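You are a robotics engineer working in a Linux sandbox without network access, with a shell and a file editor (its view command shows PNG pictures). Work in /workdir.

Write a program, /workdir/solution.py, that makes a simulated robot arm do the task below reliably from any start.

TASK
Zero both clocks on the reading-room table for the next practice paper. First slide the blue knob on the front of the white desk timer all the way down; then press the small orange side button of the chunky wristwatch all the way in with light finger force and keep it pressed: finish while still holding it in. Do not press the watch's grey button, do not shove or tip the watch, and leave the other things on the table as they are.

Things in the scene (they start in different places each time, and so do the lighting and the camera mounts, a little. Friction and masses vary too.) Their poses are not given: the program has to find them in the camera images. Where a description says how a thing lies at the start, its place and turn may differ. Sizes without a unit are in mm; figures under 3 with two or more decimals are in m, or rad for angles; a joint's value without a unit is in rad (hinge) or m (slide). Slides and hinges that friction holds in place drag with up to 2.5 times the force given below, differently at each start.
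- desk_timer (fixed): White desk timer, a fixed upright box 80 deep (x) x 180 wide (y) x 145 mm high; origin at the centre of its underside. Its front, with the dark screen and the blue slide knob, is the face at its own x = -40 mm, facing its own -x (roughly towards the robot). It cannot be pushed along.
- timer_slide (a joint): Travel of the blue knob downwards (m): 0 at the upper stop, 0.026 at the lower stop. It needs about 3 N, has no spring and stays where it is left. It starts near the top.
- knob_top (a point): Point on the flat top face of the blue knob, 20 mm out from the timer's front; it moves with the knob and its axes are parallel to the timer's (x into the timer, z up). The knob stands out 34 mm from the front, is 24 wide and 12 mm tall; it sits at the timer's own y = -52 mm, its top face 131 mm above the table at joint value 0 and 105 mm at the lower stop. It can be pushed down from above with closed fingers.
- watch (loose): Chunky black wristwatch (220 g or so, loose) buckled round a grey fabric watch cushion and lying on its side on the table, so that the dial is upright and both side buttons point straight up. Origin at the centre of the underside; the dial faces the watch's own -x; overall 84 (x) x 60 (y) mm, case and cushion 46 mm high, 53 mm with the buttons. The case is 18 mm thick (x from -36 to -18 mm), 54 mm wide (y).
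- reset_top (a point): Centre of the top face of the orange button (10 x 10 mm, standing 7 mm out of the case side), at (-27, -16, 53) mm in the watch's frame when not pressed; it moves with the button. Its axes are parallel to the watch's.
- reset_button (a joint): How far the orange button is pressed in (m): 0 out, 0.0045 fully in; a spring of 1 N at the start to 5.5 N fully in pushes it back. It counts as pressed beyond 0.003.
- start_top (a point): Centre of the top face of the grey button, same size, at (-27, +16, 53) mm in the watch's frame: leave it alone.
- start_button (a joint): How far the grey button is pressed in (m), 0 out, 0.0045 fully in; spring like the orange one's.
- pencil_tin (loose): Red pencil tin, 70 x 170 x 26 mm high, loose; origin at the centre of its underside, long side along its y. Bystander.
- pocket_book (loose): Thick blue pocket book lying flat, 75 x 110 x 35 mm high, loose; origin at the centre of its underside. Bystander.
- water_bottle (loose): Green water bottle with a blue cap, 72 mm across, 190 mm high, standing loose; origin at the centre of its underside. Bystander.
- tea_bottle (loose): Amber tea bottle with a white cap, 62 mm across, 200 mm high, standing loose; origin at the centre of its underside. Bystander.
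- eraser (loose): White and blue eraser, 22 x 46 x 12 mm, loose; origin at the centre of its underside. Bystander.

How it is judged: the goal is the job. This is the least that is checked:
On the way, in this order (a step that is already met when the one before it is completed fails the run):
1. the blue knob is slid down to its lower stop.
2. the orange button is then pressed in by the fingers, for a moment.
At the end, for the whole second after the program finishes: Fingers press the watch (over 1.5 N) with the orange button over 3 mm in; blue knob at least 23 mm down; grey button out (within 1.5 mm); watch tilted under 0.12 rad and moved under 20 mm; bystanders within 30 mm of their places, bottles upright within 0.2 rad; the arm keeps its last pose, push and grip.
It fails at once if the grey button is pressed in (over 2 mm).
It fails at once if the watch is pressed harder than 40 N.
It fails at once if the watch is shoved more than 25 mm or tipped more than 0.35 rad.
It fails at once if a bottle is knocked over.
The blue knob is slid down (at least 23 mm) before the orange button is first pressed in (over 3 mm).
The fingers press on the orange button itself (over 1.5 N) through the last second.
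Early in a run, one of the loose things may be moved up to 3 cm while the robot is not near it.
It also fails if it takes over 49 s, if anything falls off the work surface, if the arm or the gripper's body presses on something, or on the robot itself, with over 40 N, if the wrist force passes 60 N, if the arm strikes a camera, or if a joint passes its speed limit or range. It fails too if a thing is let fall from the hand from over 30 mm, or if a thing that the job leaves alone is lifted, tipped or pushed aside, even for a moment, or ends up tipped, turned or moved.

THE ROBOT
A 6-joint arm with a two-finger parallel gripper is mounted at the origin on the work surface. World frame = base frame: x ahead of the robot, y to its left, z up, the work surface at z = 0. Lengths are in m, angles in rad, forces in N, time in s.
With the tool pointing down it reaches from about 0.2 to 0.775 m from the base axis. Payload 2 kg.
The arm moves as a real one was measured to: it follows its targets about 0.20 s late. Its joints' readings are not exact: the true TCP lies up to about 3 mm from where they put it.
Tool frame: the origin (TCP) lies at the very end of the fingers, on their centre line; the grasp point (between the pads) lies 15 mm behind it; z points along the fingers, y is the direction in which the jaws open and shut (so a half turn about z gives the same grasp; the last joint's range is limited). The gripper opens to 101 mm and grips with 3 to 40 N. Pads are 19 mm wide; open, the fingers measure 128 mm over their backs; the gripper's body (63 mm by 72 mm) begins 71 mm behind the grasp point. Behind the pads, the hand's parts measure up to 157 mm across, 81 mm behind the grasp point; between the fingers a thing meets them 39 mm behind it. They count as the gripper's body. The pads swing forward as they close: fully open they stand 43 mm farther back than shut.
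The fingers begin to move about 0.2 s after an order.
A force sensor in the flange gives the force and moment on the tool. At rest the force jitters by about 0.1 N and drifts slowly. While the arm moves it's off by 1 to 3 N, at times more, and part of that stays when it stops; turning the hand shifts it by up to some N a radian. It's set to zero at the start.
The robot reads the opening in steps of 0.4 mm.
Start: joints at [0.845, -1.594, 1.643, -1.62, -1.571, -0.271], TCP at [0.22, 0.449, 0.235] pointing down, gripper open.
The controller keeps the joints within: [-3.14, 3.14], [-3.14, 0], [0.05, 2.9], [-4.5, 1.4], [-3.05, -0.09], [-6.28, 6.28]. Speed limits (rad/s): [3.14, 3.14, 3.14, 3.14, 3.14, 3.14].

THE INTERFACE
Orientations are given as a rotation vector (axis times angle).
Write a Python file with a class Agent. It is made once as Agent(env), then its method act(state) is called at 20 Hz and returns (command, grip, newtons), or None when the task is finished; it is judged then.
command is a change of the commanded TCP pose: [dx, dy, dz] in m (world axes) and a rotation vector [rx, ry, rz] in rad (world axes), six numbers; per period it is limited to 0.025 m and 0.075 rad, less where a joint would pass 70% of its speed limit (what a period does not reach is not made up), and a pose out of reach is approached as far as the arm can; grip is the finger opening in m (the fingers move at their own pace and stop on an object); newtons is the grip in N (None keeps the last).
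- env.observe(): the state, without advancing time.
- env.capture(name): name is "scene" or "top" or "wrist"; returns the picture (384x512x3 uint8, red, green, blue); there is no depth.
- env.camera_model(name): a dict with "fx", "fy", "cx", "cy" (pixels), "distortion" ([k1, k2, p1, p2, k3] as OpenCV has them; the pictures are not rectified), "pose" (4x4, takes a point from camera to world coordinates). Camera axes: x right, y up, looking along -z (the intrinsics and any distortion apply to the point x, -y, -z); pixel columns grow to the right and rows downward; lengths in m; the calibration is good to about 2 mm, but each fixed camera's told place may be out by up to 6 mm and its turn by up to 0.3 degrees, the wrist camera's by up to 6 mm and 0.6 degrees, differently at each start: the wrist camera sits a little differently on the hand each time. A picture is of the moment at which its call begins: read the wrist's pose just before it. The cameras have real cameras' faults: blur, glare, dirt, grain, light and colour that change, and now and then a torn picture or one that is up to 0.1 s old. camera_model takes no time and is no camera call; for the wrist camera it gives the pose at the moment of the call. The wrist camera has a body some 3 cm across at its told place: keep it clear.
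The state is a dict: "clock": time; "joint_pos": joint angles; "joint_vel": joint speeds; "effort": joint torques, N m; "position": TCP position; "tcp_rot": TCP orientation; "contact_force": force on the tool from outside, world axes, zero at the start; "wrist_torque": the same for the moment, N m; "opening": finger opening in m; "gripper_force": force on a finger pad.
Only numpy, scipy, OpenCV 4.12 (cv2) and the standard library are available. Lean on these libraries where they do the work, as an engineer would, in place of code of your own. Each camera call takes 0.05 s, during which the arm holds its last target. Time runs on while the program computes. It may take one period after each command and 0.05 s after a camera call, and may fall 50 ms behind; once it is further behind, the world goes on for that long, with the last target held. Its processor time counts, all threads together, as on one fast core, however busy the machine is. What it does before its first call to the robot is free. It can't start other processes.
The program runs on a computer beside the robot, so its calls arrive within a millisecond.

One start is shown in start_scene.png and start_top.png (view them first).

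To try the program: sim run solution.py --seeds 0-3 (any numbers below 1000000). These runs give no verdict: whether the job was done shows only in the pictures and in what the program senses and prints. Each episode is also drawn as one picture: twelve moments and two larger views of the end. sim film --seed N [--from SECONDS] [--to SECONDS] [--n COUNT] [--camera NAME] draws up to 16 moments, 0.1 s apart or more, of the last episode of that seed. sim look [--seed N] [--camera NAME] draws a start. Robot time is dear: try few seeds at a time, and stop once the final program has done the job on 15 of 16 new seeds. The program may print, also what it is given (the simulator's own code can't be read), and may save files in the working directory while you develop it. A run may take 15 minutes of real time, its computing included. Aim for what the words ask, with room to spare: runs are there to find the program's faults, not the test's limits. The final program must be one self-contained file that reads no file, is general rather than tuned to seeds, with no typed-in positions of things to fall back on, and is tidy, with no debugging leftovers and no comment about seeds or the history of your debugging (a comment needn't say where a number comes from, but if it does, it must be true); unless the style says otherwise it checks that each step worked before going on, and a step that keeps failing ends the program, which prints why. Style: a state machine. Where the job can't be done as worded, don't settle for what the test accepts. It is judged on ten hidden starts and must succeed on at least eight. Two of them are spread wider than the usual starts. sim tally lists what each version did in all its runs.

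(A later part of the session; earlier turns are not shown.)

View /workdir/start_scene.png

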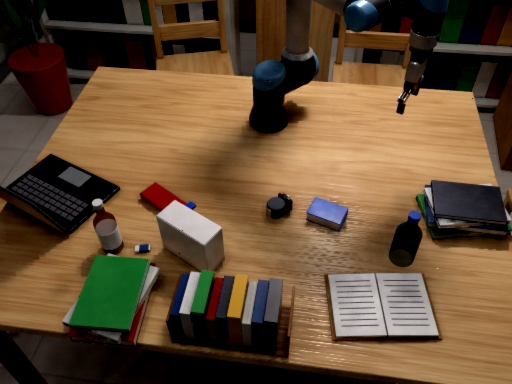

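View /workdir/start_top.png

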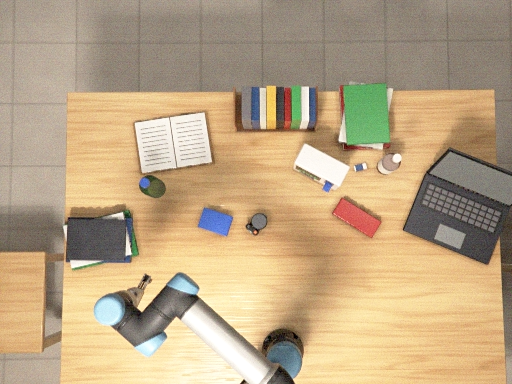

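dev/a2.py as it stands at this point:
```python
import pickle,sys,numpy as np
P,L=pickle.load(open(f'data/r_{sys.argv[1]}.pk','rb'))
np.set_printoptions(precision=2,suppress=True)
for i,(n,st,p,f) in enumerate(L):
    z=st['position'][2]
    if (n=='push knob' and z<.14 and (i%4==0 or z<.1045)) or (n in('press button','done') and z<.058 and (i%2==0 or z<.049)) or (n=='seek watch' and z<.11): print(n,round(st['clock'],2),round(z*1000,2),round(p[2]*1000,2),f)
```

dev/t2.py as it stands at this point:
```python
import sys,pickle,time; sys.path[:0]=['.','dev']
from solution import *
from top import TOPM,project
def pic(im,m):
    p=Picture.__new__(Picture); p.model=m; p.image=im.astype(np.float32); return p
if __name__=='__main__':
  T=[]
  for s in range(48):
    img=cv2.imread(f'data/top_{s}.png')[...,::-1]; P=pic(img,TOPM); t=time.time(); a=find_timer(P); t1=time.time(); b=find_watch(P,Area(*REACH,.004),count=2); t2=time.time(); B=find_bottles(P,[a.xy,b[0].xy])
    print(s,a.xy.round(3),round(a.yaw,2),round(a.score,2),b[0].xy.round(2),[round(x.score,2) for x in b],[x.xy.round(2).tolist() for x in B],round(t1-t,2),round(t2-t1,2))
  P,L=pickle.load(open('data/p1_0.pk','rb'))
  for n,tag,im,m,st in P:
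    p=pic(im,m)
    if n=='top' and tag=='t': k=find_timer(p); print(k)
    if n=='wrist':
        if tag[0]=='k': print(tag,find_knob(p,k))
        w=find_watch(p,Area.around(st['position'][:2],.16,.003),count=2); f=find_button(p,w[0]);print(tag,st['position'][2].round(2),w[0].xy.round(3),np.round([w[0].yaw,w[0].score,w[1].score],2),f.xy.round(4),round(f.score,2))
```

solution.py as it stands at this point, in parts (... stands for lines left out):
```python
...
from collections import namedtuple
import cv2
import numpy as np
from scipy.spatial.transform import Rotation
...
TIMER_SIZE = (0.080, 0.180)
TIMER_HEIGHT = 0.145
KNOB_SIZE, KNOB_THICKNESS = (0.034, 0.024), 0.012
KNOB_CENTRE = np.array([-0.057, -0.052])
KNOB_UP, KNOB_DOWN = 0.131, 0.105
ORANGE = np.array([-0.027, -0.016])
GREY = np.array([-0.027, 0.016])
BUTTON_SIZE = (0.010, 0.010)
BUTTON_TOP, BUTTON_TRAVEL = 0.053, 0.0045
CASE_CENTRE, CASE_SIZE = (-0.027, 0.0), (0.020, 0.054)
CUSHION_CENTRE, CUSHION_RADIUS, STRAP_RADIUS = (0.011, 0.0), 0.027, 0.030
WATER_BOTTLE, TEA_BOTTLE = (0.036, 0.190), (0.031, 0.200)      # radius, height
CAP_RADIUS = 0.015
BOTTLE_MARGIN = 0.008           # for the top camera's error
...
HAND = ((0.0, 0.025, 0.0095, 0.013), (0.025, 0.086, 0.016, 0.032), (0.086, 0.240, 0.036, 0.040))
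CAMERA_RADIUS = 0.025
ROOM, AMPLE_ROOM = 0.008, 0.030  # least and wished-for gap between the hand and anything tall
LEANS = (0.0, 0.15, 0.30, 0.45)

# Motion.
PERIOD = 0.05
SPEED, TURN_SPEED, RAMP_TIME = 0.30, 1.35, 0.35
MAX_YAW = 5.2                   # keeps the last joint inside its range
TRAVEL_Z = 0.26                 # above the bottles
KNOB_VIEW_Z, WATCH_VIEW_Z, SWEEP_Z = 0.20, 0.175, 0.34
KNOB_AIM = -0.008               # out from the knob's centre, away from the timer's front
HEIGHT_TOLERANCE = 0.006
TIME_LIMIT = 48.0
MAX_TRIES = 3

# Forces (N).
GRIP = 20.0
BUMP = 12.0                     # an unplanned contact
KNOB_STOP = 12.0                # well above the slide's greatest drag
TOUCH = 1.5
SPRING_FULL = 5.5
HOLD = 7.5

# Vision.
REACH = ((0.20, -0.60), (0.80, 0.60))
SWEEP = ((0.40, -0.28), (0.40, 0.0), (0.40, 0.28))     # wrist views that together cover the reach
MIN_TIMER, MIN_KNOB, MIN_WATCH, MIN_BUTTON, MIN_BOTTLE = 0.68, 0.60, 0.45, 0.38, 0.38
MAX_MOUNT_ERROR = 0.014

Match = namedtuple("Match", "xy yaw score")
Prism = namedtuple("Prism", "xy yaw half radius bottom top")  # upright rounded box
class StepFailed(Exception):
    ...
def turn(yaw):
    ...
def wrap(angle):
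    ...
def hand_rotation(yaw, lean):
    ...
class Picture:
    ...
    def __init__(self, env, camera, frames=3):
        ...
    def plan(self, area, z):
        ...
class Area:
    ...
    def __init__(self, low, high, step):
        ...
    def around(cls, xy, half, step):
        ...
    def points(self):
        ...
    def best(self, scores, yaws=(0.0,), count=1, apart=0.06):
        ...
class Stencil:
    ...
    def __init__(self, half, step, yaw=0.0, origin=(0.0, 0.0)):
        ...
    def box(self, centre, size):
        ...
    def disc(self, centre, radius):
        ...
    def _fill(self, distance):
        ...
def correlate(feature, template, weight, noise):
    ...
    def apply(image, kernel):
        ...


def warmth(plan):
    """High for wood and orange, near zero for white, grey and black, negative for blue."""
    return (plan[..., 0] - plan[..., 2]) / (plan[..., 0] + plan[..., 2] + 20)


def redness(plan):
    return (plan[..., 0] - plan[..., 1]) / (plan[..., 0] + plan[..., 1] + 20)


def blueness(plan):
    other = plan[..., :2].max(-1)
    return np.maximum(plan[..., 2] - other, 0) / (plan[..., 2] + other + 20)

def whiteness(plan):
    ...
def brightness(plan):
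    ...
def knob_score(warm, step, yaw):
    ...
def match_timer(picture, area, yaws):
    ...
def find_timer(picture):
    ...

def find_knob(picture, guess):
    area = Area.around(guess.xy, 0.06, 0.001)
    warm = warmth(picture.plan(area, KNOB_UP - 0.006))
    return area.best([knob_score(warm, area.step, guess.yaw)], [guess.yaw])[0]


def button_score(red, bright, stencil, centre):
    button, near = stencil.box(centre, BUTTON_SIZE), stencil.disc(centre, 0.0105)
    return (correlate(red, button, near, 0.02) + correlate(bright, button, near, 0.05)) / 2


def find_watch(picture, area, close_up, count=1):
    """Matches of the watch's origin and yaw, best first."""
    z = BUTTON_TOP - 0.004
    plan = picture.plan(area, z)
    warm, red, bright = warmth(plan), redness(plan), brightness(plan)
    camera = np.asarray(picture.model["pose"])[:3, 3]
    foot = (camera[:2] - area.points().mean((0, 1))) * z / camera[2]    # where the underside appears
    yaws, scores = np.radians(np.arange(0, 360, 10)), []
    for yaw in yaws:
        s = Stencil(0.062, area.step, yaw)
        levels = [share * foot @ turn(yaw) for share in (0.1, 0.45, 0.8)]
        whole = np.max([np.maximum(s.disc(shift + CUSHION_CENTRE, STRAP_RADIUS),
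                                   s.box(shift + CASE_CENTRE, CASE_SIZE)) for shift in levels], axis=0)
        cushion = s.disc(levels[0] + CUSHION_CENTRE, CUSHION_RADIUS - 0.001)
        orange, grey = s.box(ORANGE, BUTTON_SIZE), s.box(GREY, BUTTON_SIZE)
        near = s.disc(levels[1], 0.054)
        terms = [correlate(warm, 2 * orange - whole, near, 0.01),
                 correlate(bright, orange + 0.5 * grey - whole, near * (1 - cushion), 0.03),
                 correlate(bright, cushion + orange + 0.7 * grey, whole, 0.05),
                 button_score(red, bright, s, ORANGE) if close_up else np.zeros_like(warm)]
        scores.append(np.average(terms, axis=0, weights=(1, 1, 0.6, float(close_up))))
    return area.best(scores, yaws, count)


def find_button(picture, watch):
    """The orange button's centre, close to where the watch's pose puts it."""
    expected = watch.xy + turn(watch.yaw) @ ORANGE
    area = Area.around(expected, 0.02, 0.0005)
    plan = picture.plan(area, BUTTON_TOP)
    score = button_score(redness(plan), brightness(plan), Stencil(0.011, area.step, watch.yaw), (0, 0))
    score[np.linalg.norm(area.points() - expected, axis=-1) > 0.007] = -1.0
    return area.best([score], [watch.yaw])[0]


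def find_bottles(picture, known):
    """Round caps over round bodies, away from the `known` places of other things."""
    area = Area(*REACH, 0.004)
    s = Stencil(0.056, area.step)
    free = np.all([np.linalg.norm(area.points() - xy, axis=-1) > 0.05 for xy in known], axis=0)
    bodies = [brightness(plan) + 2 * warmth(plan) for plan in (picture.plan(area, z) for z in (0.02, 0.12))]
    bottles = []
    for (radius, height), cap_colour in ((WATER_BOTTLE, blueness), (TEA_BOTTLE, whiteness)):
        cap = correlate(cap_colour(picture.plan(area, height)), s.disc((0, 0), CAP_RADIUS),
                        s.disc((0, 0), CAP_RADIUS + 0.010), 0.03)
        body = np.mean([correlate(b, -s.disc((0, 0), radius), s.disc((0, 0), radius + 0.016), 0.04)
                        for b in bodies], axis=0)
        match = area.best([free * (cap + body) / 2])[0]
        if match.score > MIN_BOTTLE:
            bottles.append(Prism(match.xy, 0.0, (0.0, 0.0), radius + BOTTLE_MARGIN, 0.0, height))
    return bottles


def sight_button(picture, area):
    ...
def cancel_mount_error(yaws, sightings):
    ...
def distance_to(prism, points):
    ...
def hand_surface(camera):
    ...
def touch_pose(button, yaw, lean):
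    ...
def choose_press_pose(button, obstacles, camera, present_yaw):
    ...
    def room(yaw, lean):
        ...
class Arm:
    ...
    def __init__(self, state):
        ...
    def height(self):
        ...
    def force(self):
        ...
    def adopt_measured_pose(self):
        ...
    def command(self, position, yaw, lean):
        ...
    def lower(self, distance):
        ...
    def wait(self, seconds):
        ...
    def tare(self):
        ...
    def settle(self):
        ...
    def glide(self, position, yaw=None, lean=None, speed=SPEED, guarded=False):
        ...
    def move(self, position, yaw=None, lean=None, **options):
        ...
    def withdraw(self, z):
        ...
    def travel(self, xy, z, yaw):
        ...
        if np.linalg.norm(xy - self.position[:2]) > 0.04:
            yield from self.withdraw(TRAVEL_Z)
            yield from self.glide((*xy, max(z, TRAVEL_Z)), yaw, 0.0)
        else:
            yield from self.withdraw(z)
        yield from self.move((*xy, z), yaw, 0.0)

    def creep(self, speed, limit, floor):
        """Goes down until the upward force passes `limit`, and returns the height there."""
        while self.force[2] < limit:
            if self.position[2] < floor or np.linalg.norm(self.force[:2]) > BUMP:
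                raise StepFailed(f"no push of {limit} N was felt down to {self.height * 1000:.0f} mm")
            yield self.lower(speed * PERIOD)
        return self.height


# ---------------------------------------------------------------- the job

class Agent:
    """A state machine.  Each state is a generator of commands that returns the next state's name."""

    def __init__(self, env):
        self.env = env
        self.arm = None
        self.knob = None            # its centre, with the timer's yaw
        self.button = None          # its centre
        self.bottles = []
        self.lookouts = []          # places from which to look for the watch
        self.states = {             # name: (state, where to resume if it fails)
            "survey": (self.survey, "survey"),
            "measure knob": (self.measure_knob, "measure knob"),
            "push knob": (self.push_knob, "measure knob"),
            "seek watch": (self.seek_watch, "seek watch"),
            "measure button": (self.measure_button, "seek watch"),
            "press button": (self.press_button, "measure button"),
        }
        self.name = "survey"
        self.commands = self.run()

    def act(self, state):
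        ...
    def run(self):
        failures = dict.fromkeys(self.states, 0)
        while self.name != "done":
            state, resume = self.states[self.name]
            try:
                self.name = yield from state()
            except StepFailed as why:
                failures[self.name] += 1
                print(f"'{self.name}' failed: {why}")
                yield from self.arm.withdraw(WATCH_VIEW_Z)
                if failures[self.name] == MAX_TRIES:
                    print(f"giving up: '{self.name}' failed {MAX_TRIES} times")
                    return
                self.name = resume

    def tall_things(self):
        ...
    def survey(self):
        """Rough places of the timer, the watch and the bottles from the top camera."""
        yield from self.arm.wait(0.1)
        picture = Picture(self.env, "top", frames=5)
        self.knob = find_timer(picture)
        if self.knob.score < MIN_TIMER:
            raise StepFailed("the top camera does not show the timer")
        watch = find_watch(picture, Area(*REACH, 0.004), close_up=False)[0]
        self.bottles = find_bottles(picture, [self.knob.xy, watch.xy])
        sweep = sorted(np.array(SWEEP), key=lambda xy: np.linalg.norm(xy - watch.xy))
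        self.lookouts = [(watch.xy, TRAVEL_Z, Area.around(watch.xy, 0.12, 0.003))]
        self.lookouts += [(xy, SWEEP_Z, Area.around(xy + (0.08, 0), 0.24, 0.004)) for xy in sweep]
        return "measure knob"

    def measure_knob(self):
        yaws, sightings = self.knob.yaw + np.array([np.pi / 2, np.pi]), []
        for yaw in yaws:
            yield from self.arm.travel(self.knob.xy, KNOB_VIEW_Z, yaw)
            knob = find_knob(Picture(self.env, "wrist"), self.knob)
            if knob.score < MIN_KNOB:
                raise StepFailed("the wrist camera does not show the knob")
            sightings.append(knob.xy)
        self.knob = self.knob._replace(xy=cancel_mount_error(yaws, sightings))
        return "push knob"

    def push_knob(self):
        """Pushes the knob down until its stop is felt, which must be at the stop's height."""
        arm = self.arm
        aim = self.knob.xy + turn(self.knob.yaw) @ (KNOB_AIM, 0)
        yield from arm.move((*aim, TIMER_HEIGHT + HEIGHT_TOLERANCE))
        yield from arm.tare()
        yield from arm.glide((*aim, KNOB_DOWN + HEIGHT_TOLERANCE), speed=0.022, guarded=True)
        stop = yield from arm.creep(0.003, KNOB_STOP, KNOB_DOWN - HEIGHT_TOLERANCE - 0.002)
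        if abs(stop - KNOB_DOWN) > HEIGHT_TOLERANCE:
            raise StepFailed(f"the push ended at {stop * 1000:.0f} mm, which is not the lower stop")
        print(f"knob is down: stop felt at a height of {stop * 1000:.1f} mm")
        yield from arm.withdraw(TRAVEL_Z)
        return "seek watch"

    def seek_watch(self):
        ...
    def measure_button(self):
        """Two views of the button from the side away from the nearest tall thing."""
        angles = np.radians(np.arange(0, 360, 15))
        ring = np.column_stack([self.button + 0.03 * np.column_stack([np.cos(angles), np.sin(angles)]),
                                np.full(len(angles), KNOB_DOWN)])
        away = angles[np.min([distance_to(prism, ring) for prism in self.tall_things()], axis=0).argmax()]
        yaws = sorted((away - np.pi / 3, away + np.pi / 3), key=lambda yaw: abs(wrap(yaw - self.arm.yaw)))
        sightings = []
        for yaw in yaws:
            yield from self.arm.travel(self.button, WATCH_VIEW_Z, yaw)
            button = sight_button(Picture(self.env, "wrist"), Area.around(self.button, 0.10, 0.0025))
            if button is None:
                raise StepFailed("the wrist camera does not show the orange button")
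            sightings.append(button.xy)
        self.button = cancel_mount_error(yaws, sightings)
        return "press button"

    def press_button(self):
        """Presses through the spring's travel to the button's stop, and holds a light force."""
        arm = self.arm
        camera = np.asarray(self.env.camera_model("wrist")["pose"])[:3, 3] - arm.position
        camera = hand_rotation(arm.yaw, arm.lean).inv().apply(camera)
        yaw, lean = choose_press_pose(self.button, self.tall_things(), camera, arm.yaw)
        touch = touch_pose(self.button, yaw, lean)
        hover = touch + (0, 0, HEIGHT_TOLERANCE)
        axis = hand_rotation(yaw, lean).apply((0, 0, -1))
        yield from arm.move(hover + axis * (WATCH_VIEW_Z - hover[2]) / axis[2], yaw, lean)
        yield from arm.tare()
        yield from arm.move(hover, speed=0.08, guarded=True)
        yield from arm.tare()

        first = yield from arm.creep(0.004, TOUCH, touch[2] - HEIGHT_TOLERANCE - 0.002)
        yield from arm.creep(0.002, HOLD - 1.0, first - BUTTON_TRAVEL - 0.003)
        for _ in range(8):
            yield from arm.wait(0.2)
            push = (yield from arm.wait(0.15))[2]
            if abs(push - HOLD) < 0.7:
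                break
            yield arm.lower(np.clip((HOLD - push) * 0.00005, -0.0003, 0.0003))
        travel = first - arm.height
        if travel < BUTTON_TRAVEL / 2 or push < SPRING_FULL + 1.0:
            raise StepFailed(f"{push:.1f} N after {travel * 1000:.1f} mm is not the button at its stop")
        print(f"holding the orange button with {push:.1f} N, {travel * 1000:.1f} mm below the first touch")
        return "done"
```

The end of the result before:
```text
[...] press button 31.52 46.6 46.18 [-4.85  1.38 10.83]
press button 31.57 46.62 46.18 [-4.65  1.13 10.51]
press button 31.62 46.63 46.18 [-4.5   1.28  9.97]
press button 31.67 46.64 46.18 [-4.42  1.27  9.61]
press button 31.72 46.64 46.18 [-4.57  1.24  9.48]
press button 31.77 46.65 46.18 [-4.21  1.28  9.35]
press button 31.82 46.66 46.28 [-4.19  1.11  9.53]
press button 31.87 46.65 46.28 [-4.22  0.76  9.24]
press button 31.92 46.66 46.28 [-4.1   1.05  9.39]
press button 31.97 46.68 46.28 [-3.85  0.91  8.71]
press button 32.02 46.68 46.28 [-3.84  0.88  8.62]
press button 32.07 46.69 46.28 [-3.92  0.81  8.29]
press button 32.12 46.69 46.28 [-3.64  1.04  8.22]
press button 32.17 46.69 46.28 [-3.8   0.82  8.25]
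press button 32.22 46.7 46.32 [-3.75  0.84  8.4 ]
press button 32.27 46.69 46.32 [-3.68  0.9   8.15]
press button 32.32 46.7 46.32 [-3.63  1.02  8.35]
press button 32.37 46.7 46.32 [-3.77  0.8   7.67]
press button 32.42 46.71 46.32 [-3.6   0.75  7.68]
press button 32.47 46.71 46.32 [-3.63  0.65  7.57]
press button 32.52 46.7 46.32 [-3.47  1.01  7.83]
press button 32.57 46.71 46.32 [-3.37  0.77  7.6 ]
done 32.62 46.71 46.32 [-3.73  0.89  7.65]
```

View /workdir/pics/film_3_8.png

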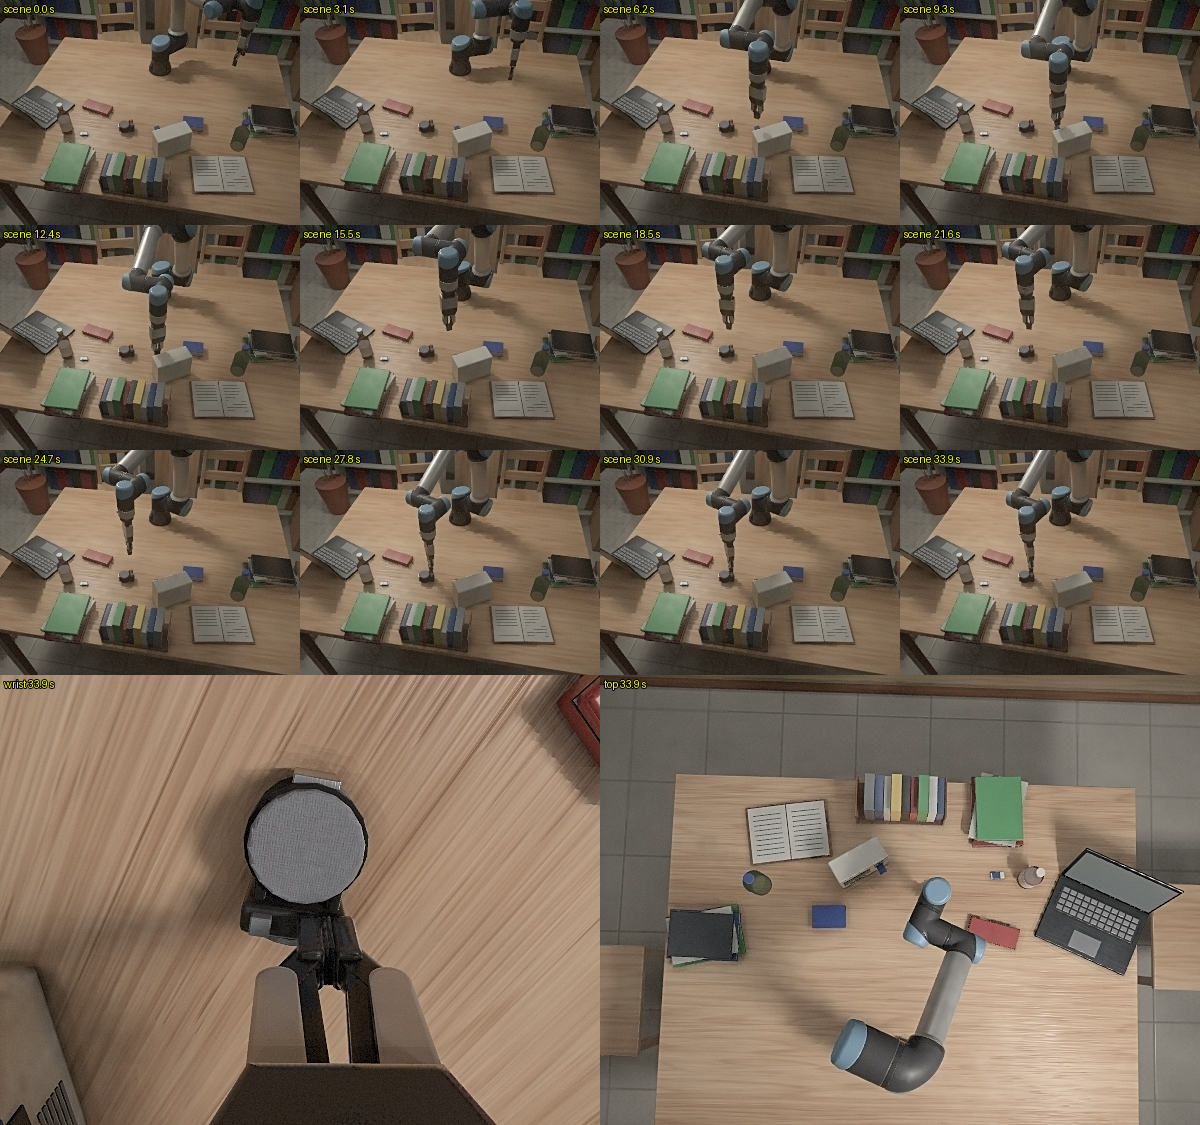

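```bash
cd /workdir; python3 - <<'E'
s=open('solution.py').read()
a=s.index("    def creep("); b=s.index("# ---------------------------------------------------------------- the job")
s=s[:a]+'''    def creep(self, speed, limit, floor):
        """Goes down until the upward force passes `limit`; returns the (height, force) pairs met."""
        trace = [(self.height, self.force[2])]
        while self.force[2] < limit:
            if self.position[2] < floor:
                raise StepFailed(f"no push of {limit} N was felt down to {self.height * 1000:.0f} mm")
            if np.linalg.norm(self.force[:2]) > BUMP:
                raise StepFailed(f"a sideways push at a height of {self.height * 1000:.0f} mm")
            yield self.lower(speed * PERIOD)
            trace.append((self.height, self.force[2]))
        return trace


'''+s[b:]
s=s.replace('''        stop = yield from arm.creep(0.003, KNOB_STOP, KNOB_DOWN - HEIGHT_TOLERANCE - 0.002)
''','''        yield from arm.creep(0.003, KNOB_STOP, KNOB_DOWN - HEIGHT_TOLERANCE - 0.002)
        stop = arm.height
''')
a=s.index("        first = yield from arm.creep(0.004")
s=s[:a]+'''        floor = touch[2] - BUTTON_TRAVEL - HEIGHT_TOLERANCE - 0.002
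        trace = yield from arm.creep(0.004, SPRING_MIDWAY, floor)
        trace += yield from arm.creep(0.001, HOLD - 1.5, floor)
        for _ in range(8):
            yield from arm.wait(0.25)
            push = (yield from arm.wait(0.15))[2]
            if abs(push - HOLD) < 0.7:
                break
            yield arm.lower(np.clip((HOLD - push) / ARM_STIFFNESS, -0.0003, 0.0003))

        # The button gives way softly over its travel; only at its stop does the force rise steeply.
        heights, forces = np.transpose(trace)
        travel = heights[forces < TOUCH].min() - arm.height
        rise = push - forces[np.argsort(np.abs(heights - arm.height - 0.0006))[:5]].mean()
        if travel < BUTTON_TRAVEL / 2 or rise < STOP_RISE:
            raise StepFailed(f"{push:.1f} N after {travel * 1000:.1f} mm is not the button at its stop")
        print(f"holding the orange button at its stop: {push:.1f} N after {travel * 1000:.1f} mm of spring travel")
        return "done"
'''
s=s.replace('''TOUCH = 1.5
SPRING_FULL = 5.5
HOLD = 7.5
''','''TOUCH, SPRING_MIDWAY = 1.5, 3.3
HOLD = 8.0                      # the spring needs 5.5
STOP_RISE = 1.3                 # over the last 0.6 mm, where the spring alone gives 0.6
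ARM_STIFFNESS = 16000.0         # N/m, roughly, against a hard stop
''').replace("speed=0.08, guarded","speed=0.11, guarded")
open('solution.py','w').write(s)
E
cat solution.py dev/wrap.py > dev/run.py; for s in 5 11 47 36; do sim run dev/run.py --seeds $s; done
```

```text
seed 5: ran (32.72 s, 2.77 s of it while the program computed)
  peaks (forces smoothed over 0.04 s; joint_speed as a share of its limit): {'wrist_N': 16.05, 'joint_speed': 0.41}
  printed:
      . find_timer [ 0.564 -0.031] 0.02 0.91 
      . find_watch ['[ 0.508 -0.032] 3.14 0.70'] 
      . find_bottles ['[0.56  0.504]', '[ 0.656 -0.4  ]'] 
      > measure knob 0.1
      . find_knob [ 0.568 -0.028] 0.02 0.90 
      . find_knob [ 0.563 -0.033] 0.02 0.92 
      . cancel_mount_error [ 0.568 -0.033] [[0.0, 5.0], [-5.0, -0.0]]
      > push knob 7.4
    knob is down: stop felt at a height of 103.1 mm
      > seek watch 14.8
      . find_watch ['[ 0.508 -0.032] 3.14 0.66', '[ 0.568 -0.038] 3.67 0.32'] 
      . find_button [ 0.535  -0.0175] 3.14 0.48 
      . find_bottles ['[0.56  0.504]', '[ 0.656 -0.4  ]'] 
      > measure button 16.2
      . find_watch ['[ 0.5075 -0.0325] 2.97 0.63', '[0.6    0.0825] 1.05 0.39'] 
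      . find_button [ 0.5364 -0.0219] 2.97 0.55 
      . find_watch ['[ 0.5125 -0.0275] 3.14 0.67', '[ 0.605 -0.04 ] 0.87 0.36'] 
      . find_button [ 0.5395 -0.0115] 3.14 0.62 
      . cancel_mount_error [ 0.5409 -0.0176] [[-4.6, -4.3], [-1.4, 6.1]]
      . choose_press_pose (np.float64(2.3561944901923444), 0.45) 
      > press button 21.2
    holding the orange button at its stop: 7.7 N after 4.2 mm of spring travel
      > done 31.4
    saved 1
seed 5 drawn, picture: /workdir/pics/film_4_5.png
1 run
seed 11: ran (41.18 s, 4.33 s of it while the program computed)
  peaks (forces smoothed over 0.04 s; joint_speed as a share of its limit): {'wrist_N': 16.93, 'joint_speed': 0.42}
  printed:
      . find_timer [0.499 0.064] -0.34 0.85 
      . find_watch ['[0.24 0.38] 5.41 0.52'] 
      . find_bottles ['[0.564 0.424]', '[0.464 0.54 ]'] 
      > measure knob 0.1
      . find_knob [0.51  0.061] -0.34 0.79 
      . find_knob [0.514 0.065] -0.34 0.89 
      . cancel_mount_error [0.51  0.065] [[0.0, -4.0], [4.0, 0.0]]
      > push knob 7.0
    knob is down: stop felt at a height of 103.1 mm
      > seek watch 14.4
      . find_watch ['[0.279 0.374] 0.70 0.25', '[0.342 0.401] 3.14 0.23'] 
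      . find_button [0.2666 0.3489] 0.70 0.02 
      . find_button [0.3715 0.4105] 3.14 0.11 
      . find_watch ['[0.664 0.324] 0.35 0.44', '[0.704 0.48 ] 0.35 0.41'] 
      . find_button [0.6421 0.2982] 0.35 0.15 
      . find_button [0.6806 0.4552] 0.35 0.22 
      . find_watch ['[0.648 0.044] 0.35 0.38', '[ 0.444 -0.012] 1.40 0.35'] 
      . find_button [0.6311 0.0192] 0.35 0.12 
      . find_button [ 0.4486 -0.0419] 1.40 -0.01 
      . find_watch ['[ 0.356 -0.348] 4.36 0.56', '[ 0.628 -0.448] 2.97 0.40'] 
      . find_button [ 0.3497 -0.3162] 4.36 0.60 
      . find_bottles ['[0.568 0.424]', '[0.58  0.444]'] 
      > measure button 24.4
      . find_watch ['[ 0.3547 -0.3487] 4.36 0.72', '[ 0.4497 -0.2962] 2.97 0.27'] 
      . find_button [ 0.3479 -0.3188] 4.36 0.71 
      . find_watch ['[ 0.3472 -0.3487] 4.36 0.63', '[ 0.2597 -0.2162] 2.44 0.37'] 
      . find_button [ 0.3414 -0.3188] 4.36 0.58 
      . cancel_mount_error [ 0.3446 -0.3207] [[3.3, 1.9], [-3.2, 1.9]]
      . choose_press_pose (np.float64(-1.0471975511965983), 0.0) 
      > press button 31.5
    holding the orange button at its stop: 8.6 N after 3.8 mm of spring travel
      > done 39.9
    saved 2
seed 11 drawn, picture: /workdir/pics/film_5_11.png
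1 run
seed 47: ran (31.19 s, 2.64 s of it while the program computed)
  peaks (forces smoothed over 0.04 s; joint_speed as a share of its limit): {'wrist_N': 15.1, 'joint_speed': 0.42}
  printed:
      . find_timer [0.499 0.062] -0.38 0.91 
      . find_watch ['[0.476 0.156] 3.32 0.67'] 
      . find_bottles ['[0.588 0.472]', '[ 0.604 -0.384]'] 
      > measure knob 0.1
      . find_knob [0.493 0.058] -0.38 0.67 
      . find_knob [0.49  0.054] -0.38 0.91 
      . cancel_mount_error [0.4935 0.0545] [[-0.5, 3.5], [-3.5, -0.5]]
      > push knob 7.1
    knob is down: stop felt at a height of 103.2 mm
      > seek watch 14.4
      . find_watch ['[0.467 0.15 ] 3.32 0.57', '[0.518 0.045] 1.57 0.30'] 
      . find_button [0.4903 0.1704] 3.32 0.40 
      . find_bottles ['[0.588 0.472]', '[ 0.604 -0.384]'] 
      > measure button 15.9
      . find_watch ['[0.4678 0.1479] 3.32 0.56', '[0.5578 0.2579] 5.76 0.29'] 
      . find_button [0.4871 0.1659] 3.32 0.43 
      . find_watch ['[0.4678 0.1504] 3.32 0.64', '[0.5478 0.0979] 0.87 0.31'] 
      . find_button [0.4896 0.1734] 3.32 0.59 
      . cancel_mount_error [0.4905 0.1689] [[-3.4, -3.0], [-0.9, 4.5]]
      . choose_press_pose (np.float64(2.7052603405912103), 0.0) 
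      > press button 21.0
    holding the orange button at its stop: 8.2 N after 3.4 mm of spring travel
      > done 29.9
    saved 3
seed 47 drawn, picture: /workdir/pics/film_6_47.png
1 run
seed 36: ran (31.85 s, 2.5 s of it while the program computed)
  peaks (forces smoothed over 0.04 s; joint_speed as a share of its limit): {'wrist_N': 16.4, 'joint_speed': 0.41}
  printed:
      . find_timer [ 0.504 -0.133] -0.44 0.92 
      . find_watch ['[ 0.556 -0.284] 0.17 0.73'] 
      . find_bottles ['[0.54 0.44]', '[ 0.668 -0.412]'] 
      > measure knob 0.1
      . find_knob [ 0.509 -0.13 ] -0.44 0.90 
      . find_knob [ 0.506 -0.13 ] -0.44 0.87 
      . cancel_mount_error [ 0.5075 -0.1315] [[1.5, 1.5], [-1.5, 1.5]]
      > push knob 7.6
    knob is down: stop felt at a height of 103.1 mm
      > seek watch 15.0
      . find_watch ['[ 0.553 -0.284] 0.17 0.61', '[ 0.595 -0.164] 1.05 0.33'] 
      . find_button [ 0.5292 -0.3044] 0.17 0.53 
      . find_bottles ['[0.54 0.44]', '[ 0.668 -0.412]'] 
      > measure button 16.7
      . find_watch ['[ 0.5542 -0.2844] 0.17 0.53', '[ 0.5742 -0.2044] 5.59 0.22'] 
      . find_button [ 0.5289 -0.3039] 0.17 0.49 
      . find_watch ['[ 0.5567 -0.2869] 0.17 0.67', '[ 0.6217 -0.3694] 5.24 0.28'] 
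      . find_button [ 0.5344 -0.3089] 0.17 0.68 
      . cancel_mount_error [ 0.5331 -0.3048] [[-4.2, 0.9], [1.3, -4.1]]
      . choose_press_pose (np.float64(4.974188368183839), 0.0) 
      > press button 21.4
    holding the orange button at its stop: 8.1 N after 4.8 mm of spring travel
      > done 30.6
    saved 4
seed 36 drawn, picture: /workdir/pics/film_7_36.png
1 run
```

```bash
cd /workdir; sim film --seed 5 --from 22 --to 32 --n 8 --camera wrist; python3 -c "
import pickle,cv2,numpy as np
R=[]
for k in (1,2,3,4):
    P,L=pickle.load(open(f'data/r_{k}.pk','rb'))
    w=[p[1][...,::-1] for p in P if p[0]=='wrist']; w=w[:2]+w[-3:]
    R.append(np.hstack([i[40:300,110:430] for i in w]))
cv2.imwrite('m.png',np.vstack(R))
cv2.imwrite('m1.png',np.vstack([cv2.imread(f'pics/film_{n}.png')[675:] for n in ('4_5','5_11','6_47','7_36')]))"; python3 dev/a2.py 1 | grep -v knob | awk 'NR%3==0'
```

View /workdir/m.png

View /workdir/m1.png

```text
picture: /workdir/pics/part_0_5.png
press button 27.52 57.15 56.19 [0.07 0.11 0.22]
press button 27.82 55.96 54.99 [ 0.07 -0.05 -0.2 ]
press button 28.12 54.85 53.79 [-0.59  0.04  1.18]
press button 28.43 53.72 52.59 [-0.49  0.05  1.99]
press button 28.73 52.61 51.54 [-1.28  0.46  3.57]
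press button 29.02 51.86 51.24 [-1.51  0.54  3.8 ]
press button 29.32 51.56 50.94 [-1.39  0.45  4.44]
press button 29.62 51.28 50.64 [-1.77  0.34  4.6 ]
press button 29.93 51.0 50.34 [-2.24  0.13  5.21]
press button 30.23 50.74 50.04 [-1.74  0.3   5.41]
press button 30.52 50.47 49.74 [-1.4   0.32  5.38]
press button 30.82 50.19 49.44 [-1.75  0.3   5.94]
press button 31.12 50.07 49.29 [-2.04  0.83  7.14]
done 31.43 50.03 49.29 [-2.11  0.68  7.88]
```

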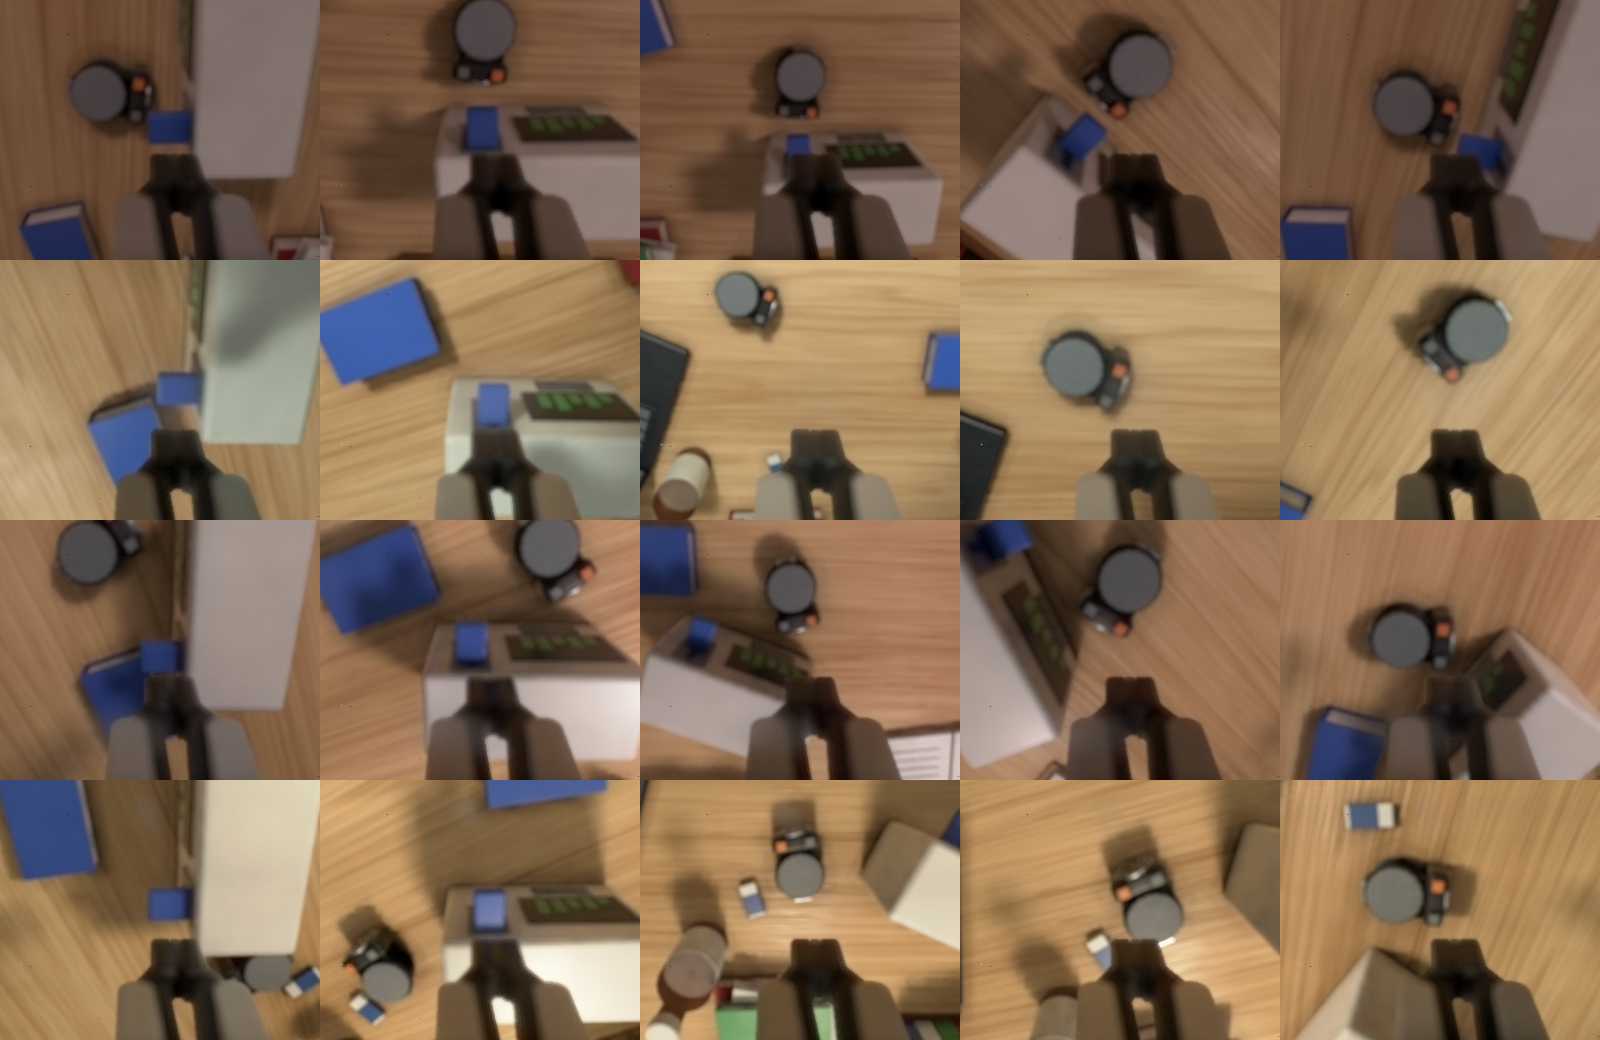

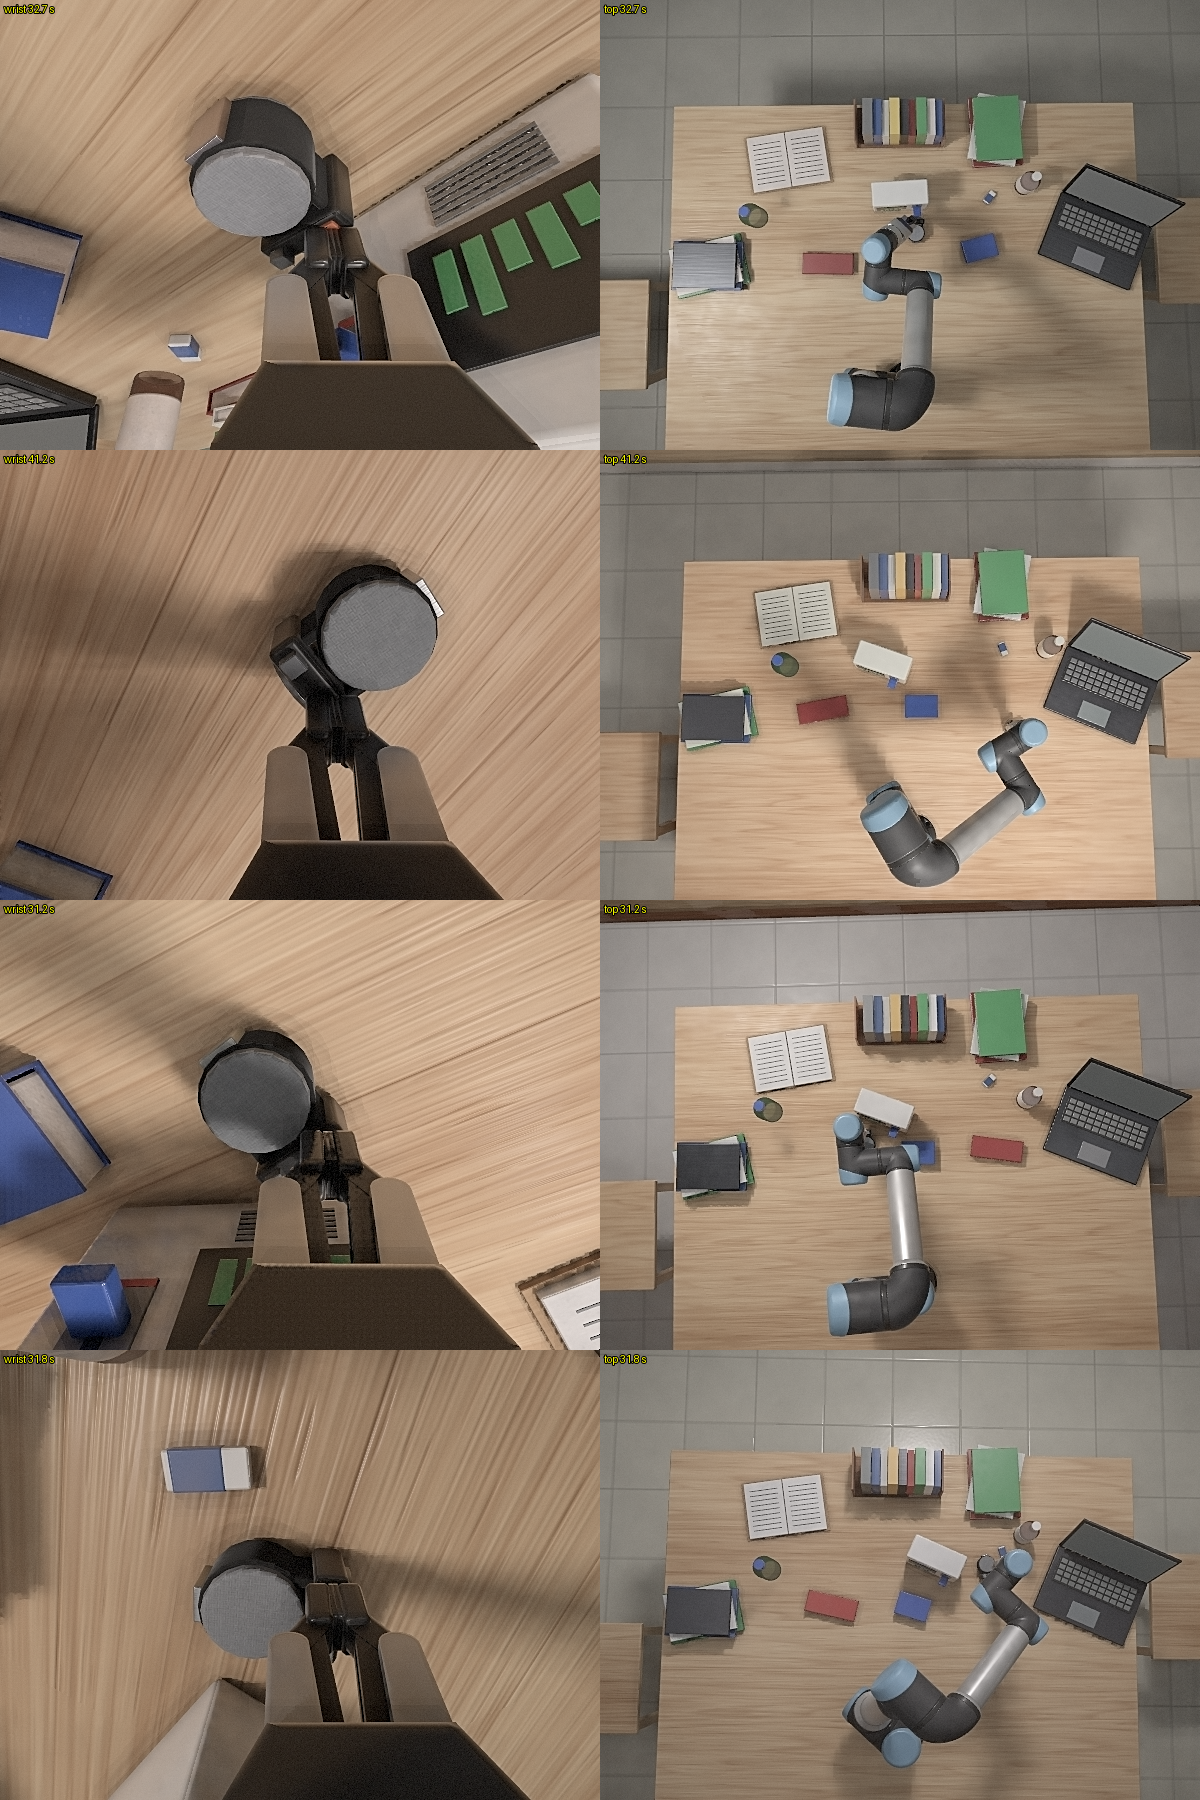

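```bash
cd /workdir; python3 - <<'E'
s=open('solution.py').read()
def rep(a,b):
    global s
    assert s.count(a)==1,a
    s=s.replace(a,b)
rep('''def redness(plan):
    return (plan[..., 0] - plan[..., 1]) / (plan[..., 0] + plan[..., 1] + 20)
''','''def redness(plan, picture):
    """How much redder than the table, which fills most of a wrist picture."""
    red, green = picture.image[::4, ::4, 0] + 1, picture.image[::4, ::4, 1] + 1
    return np.maximum(plan[..., 0] - np.median(red / green) * plan[..., 1], 0) / np.median(red)
''')
rep('''def button_score(red, bright, stencil, centre):
    button, near = stencil.box(centre, BUTTON_SIZE), stencil.disc(centre, 0.0105)
    return (correlate(red, button, near, 0.02) + correlate(bright, button, near, 0.05)) / 2
''','''def button_score(red, stencil, centre):
    return correlate(red, stencil.box(centre, BUTTON_SIZE), stencil.disc(centre, 0.012), 0.03)
''')
rep("warmth(plan), redness(plan), brightness(plan)","warmth(plan), redness(plan, picture), brightness(plan)")
rep("button_score(red, bright, s, ORANGE)","button_score(red, s, ORANGE)")
rep('''    plan = picture.plan(area, BUTTON_TOP)
    score = button_score(redness(plan), brightness(plan), Stencil(0.011, area.step, watch.yaw), (0, 0))
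''','''    red = redness(picture.plan(area, BUTTON_TOP), picture)
    score = button_score(red, Stencil(0.013, area.step, watch.yaw), (0, 0))
''')
rep('''0.0, height))
''','''0.0, height))
            free &= np.linalg.norm(area.points() - match.xy, axis=-1) > 2 * radius
''')
rep('''        watch = find_watch(picture, Area(*REACH, 0.004), close_up=False)[0]
        self.bottles = find_bottles(picture, [self.knob.xy, watch.xy])
        sweep = sorted(np.array(SWEEP), key=lambda xy: np.linalg.norm(xy - watch.xy))
        self.lookouts = [(watch.xy, TRAVEL_Z, Area.around(watch.xy, 0.12, 0.003))]
''','''        guesses = [watch.xy for watch in find_watch(picture, Area(*REACH, 0.004), close_up=False, count=5)
                   if MIN_RADIUS < np.linalg.norm(watch.xy) < MAX_RADIUS
                   and np.linalg.norm(watch.xy - self.arm.position[:2]) > 0.10][:1]     # not the fingers
        self.bottles = find_bottles(picture, [self.knob.xy, *guesses])
        sweep = sorted(np.array(SWEEP), key=lambda xy: sum(np.linalg.norm(xy - guess) for guess in guesses))
        self.lookouts = [(xy, TRAVEL_Z, Area.around(xy, 0.12, 0.003)) for xy in guesses]
''')
rep("MAX_YAW = 5.2 ","MIN_RADIUS, MAX_RADIUS = 0.22, 0.76\nMAX_YAW = 5.2 ")
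rep('''        yaws, sightings = self.knob.yaw + np.array([np.pi / 2, np.pi]), []
        for yaw in yaws:
            yield from self.arm.travel(self.knob.xy, KNOB_VIEW_Z, yaw)
''','''        """Two views of the knob, both with the timer's white front behind it."""
        yaws, sightings = self.knob.yaw + np.radians([135, 225]), []
        for yaw in yaws:
            yield from self.arm.travel(self.knob.xy, KNOB_VIEW_Z + RETRY_RISE * self.failures[self.name], yaw)
''')
rep("arm.move((*aim, TIMER_HEIGHT + HEIGHT_TOLERANCE))","arm.move((*aim, TIMER_HEIGHT + HEIGHT_TOLERANCE), self.knob.yaw + np.pi)")
rep("yield from self.arm.travel(self.button, WATCH_VIEW_Z, yaw)","yield from self.arm.travel(self.button, WATCH_VIEW_Z + RETRY_RISE * self.failures[self.name], yaw)")
rep("KNOB_AIM = ","RETRY_RISE = 0.04               # a failed look is repeated from higher up\nKNOB_AIM = ")
rep("        failures = dict.fromkeys(self.states, 0)\n","")
rep('        self.name = "survey"\n','        self.failures = dict.fromkeys(self.states, 0)\n        self.name = "survey"\n')
rep("                failures[self.name] += 1","                self.failures[self.name] += 1")
rep("if failures[self.name] ==","if self.failures[self.name] ==")
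open('solution.py','w').write(s)
E
cat > dev/t3.py <<'E'
import sys,pickle,glob; sys.path[:0]=['.','dev']
from solution import *
from t2 import pic
for k in map(int,sys.argv[1:]):
    P,L=pickle.load(open(f'data/r_{k}.pk','rb'))
    for n,im,m,st in P:
        if n!='wrist': continue
        p=pic(im,m); xy=st['position'][:2]
        A=Area.around(xy+(.08,0),.24,.004) if st['position'][2]>.3 else Area.around(xy,.12,.003)
        print(k,round(st['position'][2],2),[(w.xy.round(3).tolist(),round(w.yaw,2).item(),round(w.score,2),round(f.score,2),f.xy.round(4).tolist()) for w in find_watch(p,A,True,2) for f in [find_button(p,w)]])
E
python3 dev/t3.py 0 1 2 3 4
```

```text
0 0.2 [([0.671, 0.065], 1.05, 0.33, 0.27, [0.6709, 0.0346]), ([0.74, -0.031], 6.11, 0.33, 0.11, [0.7096, -0.0401])]
0 0.2 [([0.749, 0.164], 0.7, 0.38, 0.0, [0.7446, 0.1344]), ([0.647, 0.119], 2.44, 0.27, 0.0, [0.6785, 0.1084])]
0 0.26 [([0.556, -0.101], 5.06, 0.72, 0.76, [0.5317, -0.0826]), ([0.487, -0.194], 0.7, 0.33, 0.35, [0.4766, -0.2256])]
0 0.18 [([0.556, -0.104], 5.06, 0.72, 0.79, [0.531, -0.0832]), ([0.466, -0.185], 1.92, 0.28, 0.15, [0.4895, -0.202])]
0 0.17 [([0.556, -0.098], 5.06, 0.73, 0.76, [0.531, -0.0797]), ([0.454, 0.028], 2.27, 0.3, 0.1, [0.4848, 0.017])]
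1 0.2 [([0.516, -0.028], 3.14, 0.66, 0.79, [0.5425, -0.0115]), ([0.615, -0.151], 5.93, 0.27, 0.2, [0.5837, -0.1503])]
1 0.2 [([0.51, -0.031], 3.14, 0.69, 0.79, [0.5365, -0.017]), ([0.615, -0.016], 3.32, 0.29, 0.15, [0.6368, 0.0039])]
1 0.26 [([0.508, -0.032], 3.14, 0.73, 0.75, [0.5355, -0.017]), ([0.571, -0.047], 3.14, 0.28, 0.22, [0.599, -0.0345])]
1 0.18 [([0.508, -0.032], 2.97, 0.71, 0.79, [0.5369, -0.0214]), ([0.604, 0.088], 1.22, 0.4, 0.23, [0.6123, 0.0622])]
1 0.17 [([0.511, -0.023], 2.97, 0.71, 0.79, [0.5399, -0.0114]), ([0.55, -0.128], 4.36, 0.36, 0.26, [0.5422, -0.0967])]
2 0.2 [([0.442, -0.005], 1.92, 0.3, 0.13, [0.4668, -0.0239]), ([0.529, 0.022], 0.17, 0.29, 0.21, [0.5027, -0.0035])]
2 0.2 [([0.445, -0.005], 1.57, 0.32, 0.0, [0.459, -0.036]), ([0.556, 0.046], 3.32, 0.25, 0.0, [0.5798, 0.0674])]
2 0.26 [([0.279, 0.374], 0.35, 0.27, 0.13, [0.2556, 0.3552]), ([0.339, 0.401], 3.14, 0.25, -0.0, [0.366, 0.4105])]
2 0.34 [([0.656, 0.324], 0.17, 0.39, 0.02, [0.6357, 0.2991]), ([0.72, 0.488], 0.17, 0.36, 0.0, [0.6937, 0.4611])]
2 0.34 [([0.444, -0.012], 1.4, 0.37, 0.0, [0.4616, -0.0414]), ([0.648, 0.044], 0.35, 0.34, 0.0, [0.6336, 0.0157])]
2 0.34 [([0.356, -0.348], 4.36, 0.6, 0.75, [0.3502, -0.3161]), ([0.628, -0.444], 3.49, 0.37, 0.13, [0.6424, -0.4157])]
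2 0.18 [([0.356, -0.349], 4.36, 0.76, 0.81, [0.3484, -0.3193]), ([0.446, -0.436], 0.7, 0.29, 0.0, [0.4308, -0.4608])]
2 0.17 [([0.347, -0.349], 4.36, 0.69, 0.79, [0.3414, -0.3178]), ([0.263, -0.208], 2.27, 0.33, 0.1, [0.2943, -0.2191])]
3 0.2 [([0.472, 0.146], 3.49, 0.59, 0.79, [0.4929, 0.1708]), ([0.424, -0.01], 4.54, 0.36, 0.0, [0.4104, 0.0249])]
3 0.2 [([0.469, 0.146], 3.49, 0.59, 0.74, [0.4889, 0.1688]), ([0.43, -0.01], 4.54, 0.32, 0.0, [0.4189, 0.0124])]
3 0.26 [([0.467, 0.15], 3.32, 0.64, 0.68, [0.4878, 0.1704]), ([0.581, 0.087], 5.59, 0.27, 0.22, [0.5485, 0.0926])]
3 0.18 [([0.466, 0.146], 3.32, 0.66, 0.74, [0.4886, 0.1674]), ([0.562, 0.257], 5.76, 0.33, 0.2, [0.5244, 0.2546])]
3 0.17 [([0.466, 0.152], 3.32, 0.7, 0.79, [0.4896, 0.1734]), ([0.517, 0.062], 4.19, 0.32, 0.0, [0.5195, 0.0883])]
4 0.2 [([0.429, -0.046], 1.22, 0.33, 0.0, [0.4373, -0.0793]), ([0.522, -0.16], 0.35, 0.3, 0.23, [0.5016, -0.1843])]
4 0.2 [([0.552, -0.136], 2.27, 0.31, 0.09, [0.5826, -0.1464]), ([0.429, -0.055], 1.22, 0.28, 0.0, [0.4338, -0.0808])]
4 0.26 [([0.553, -0.284], 0.17, 0.68, 0.75, [0.5292, -0.3049]), ([0.601, -0.164], 1.05, 0.35, 0.27, [0.5979, -0.1989])]
4 0.18 [([0.556, -0.283], 0.17, 0.62, 0.75, [0.5299, -0.3039]), ([0.646, -0.4], 5.59, 0.33, 0.36, [0.6132, -0.3953])]
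4 0.17 [([0.556, -0.286], 0.17, 0.69, 0.79, [0.5344, -0.3089]), ([0.61, -0.376], 2.09, 0.28, 0.22, [0.636, -0.3918])]
```

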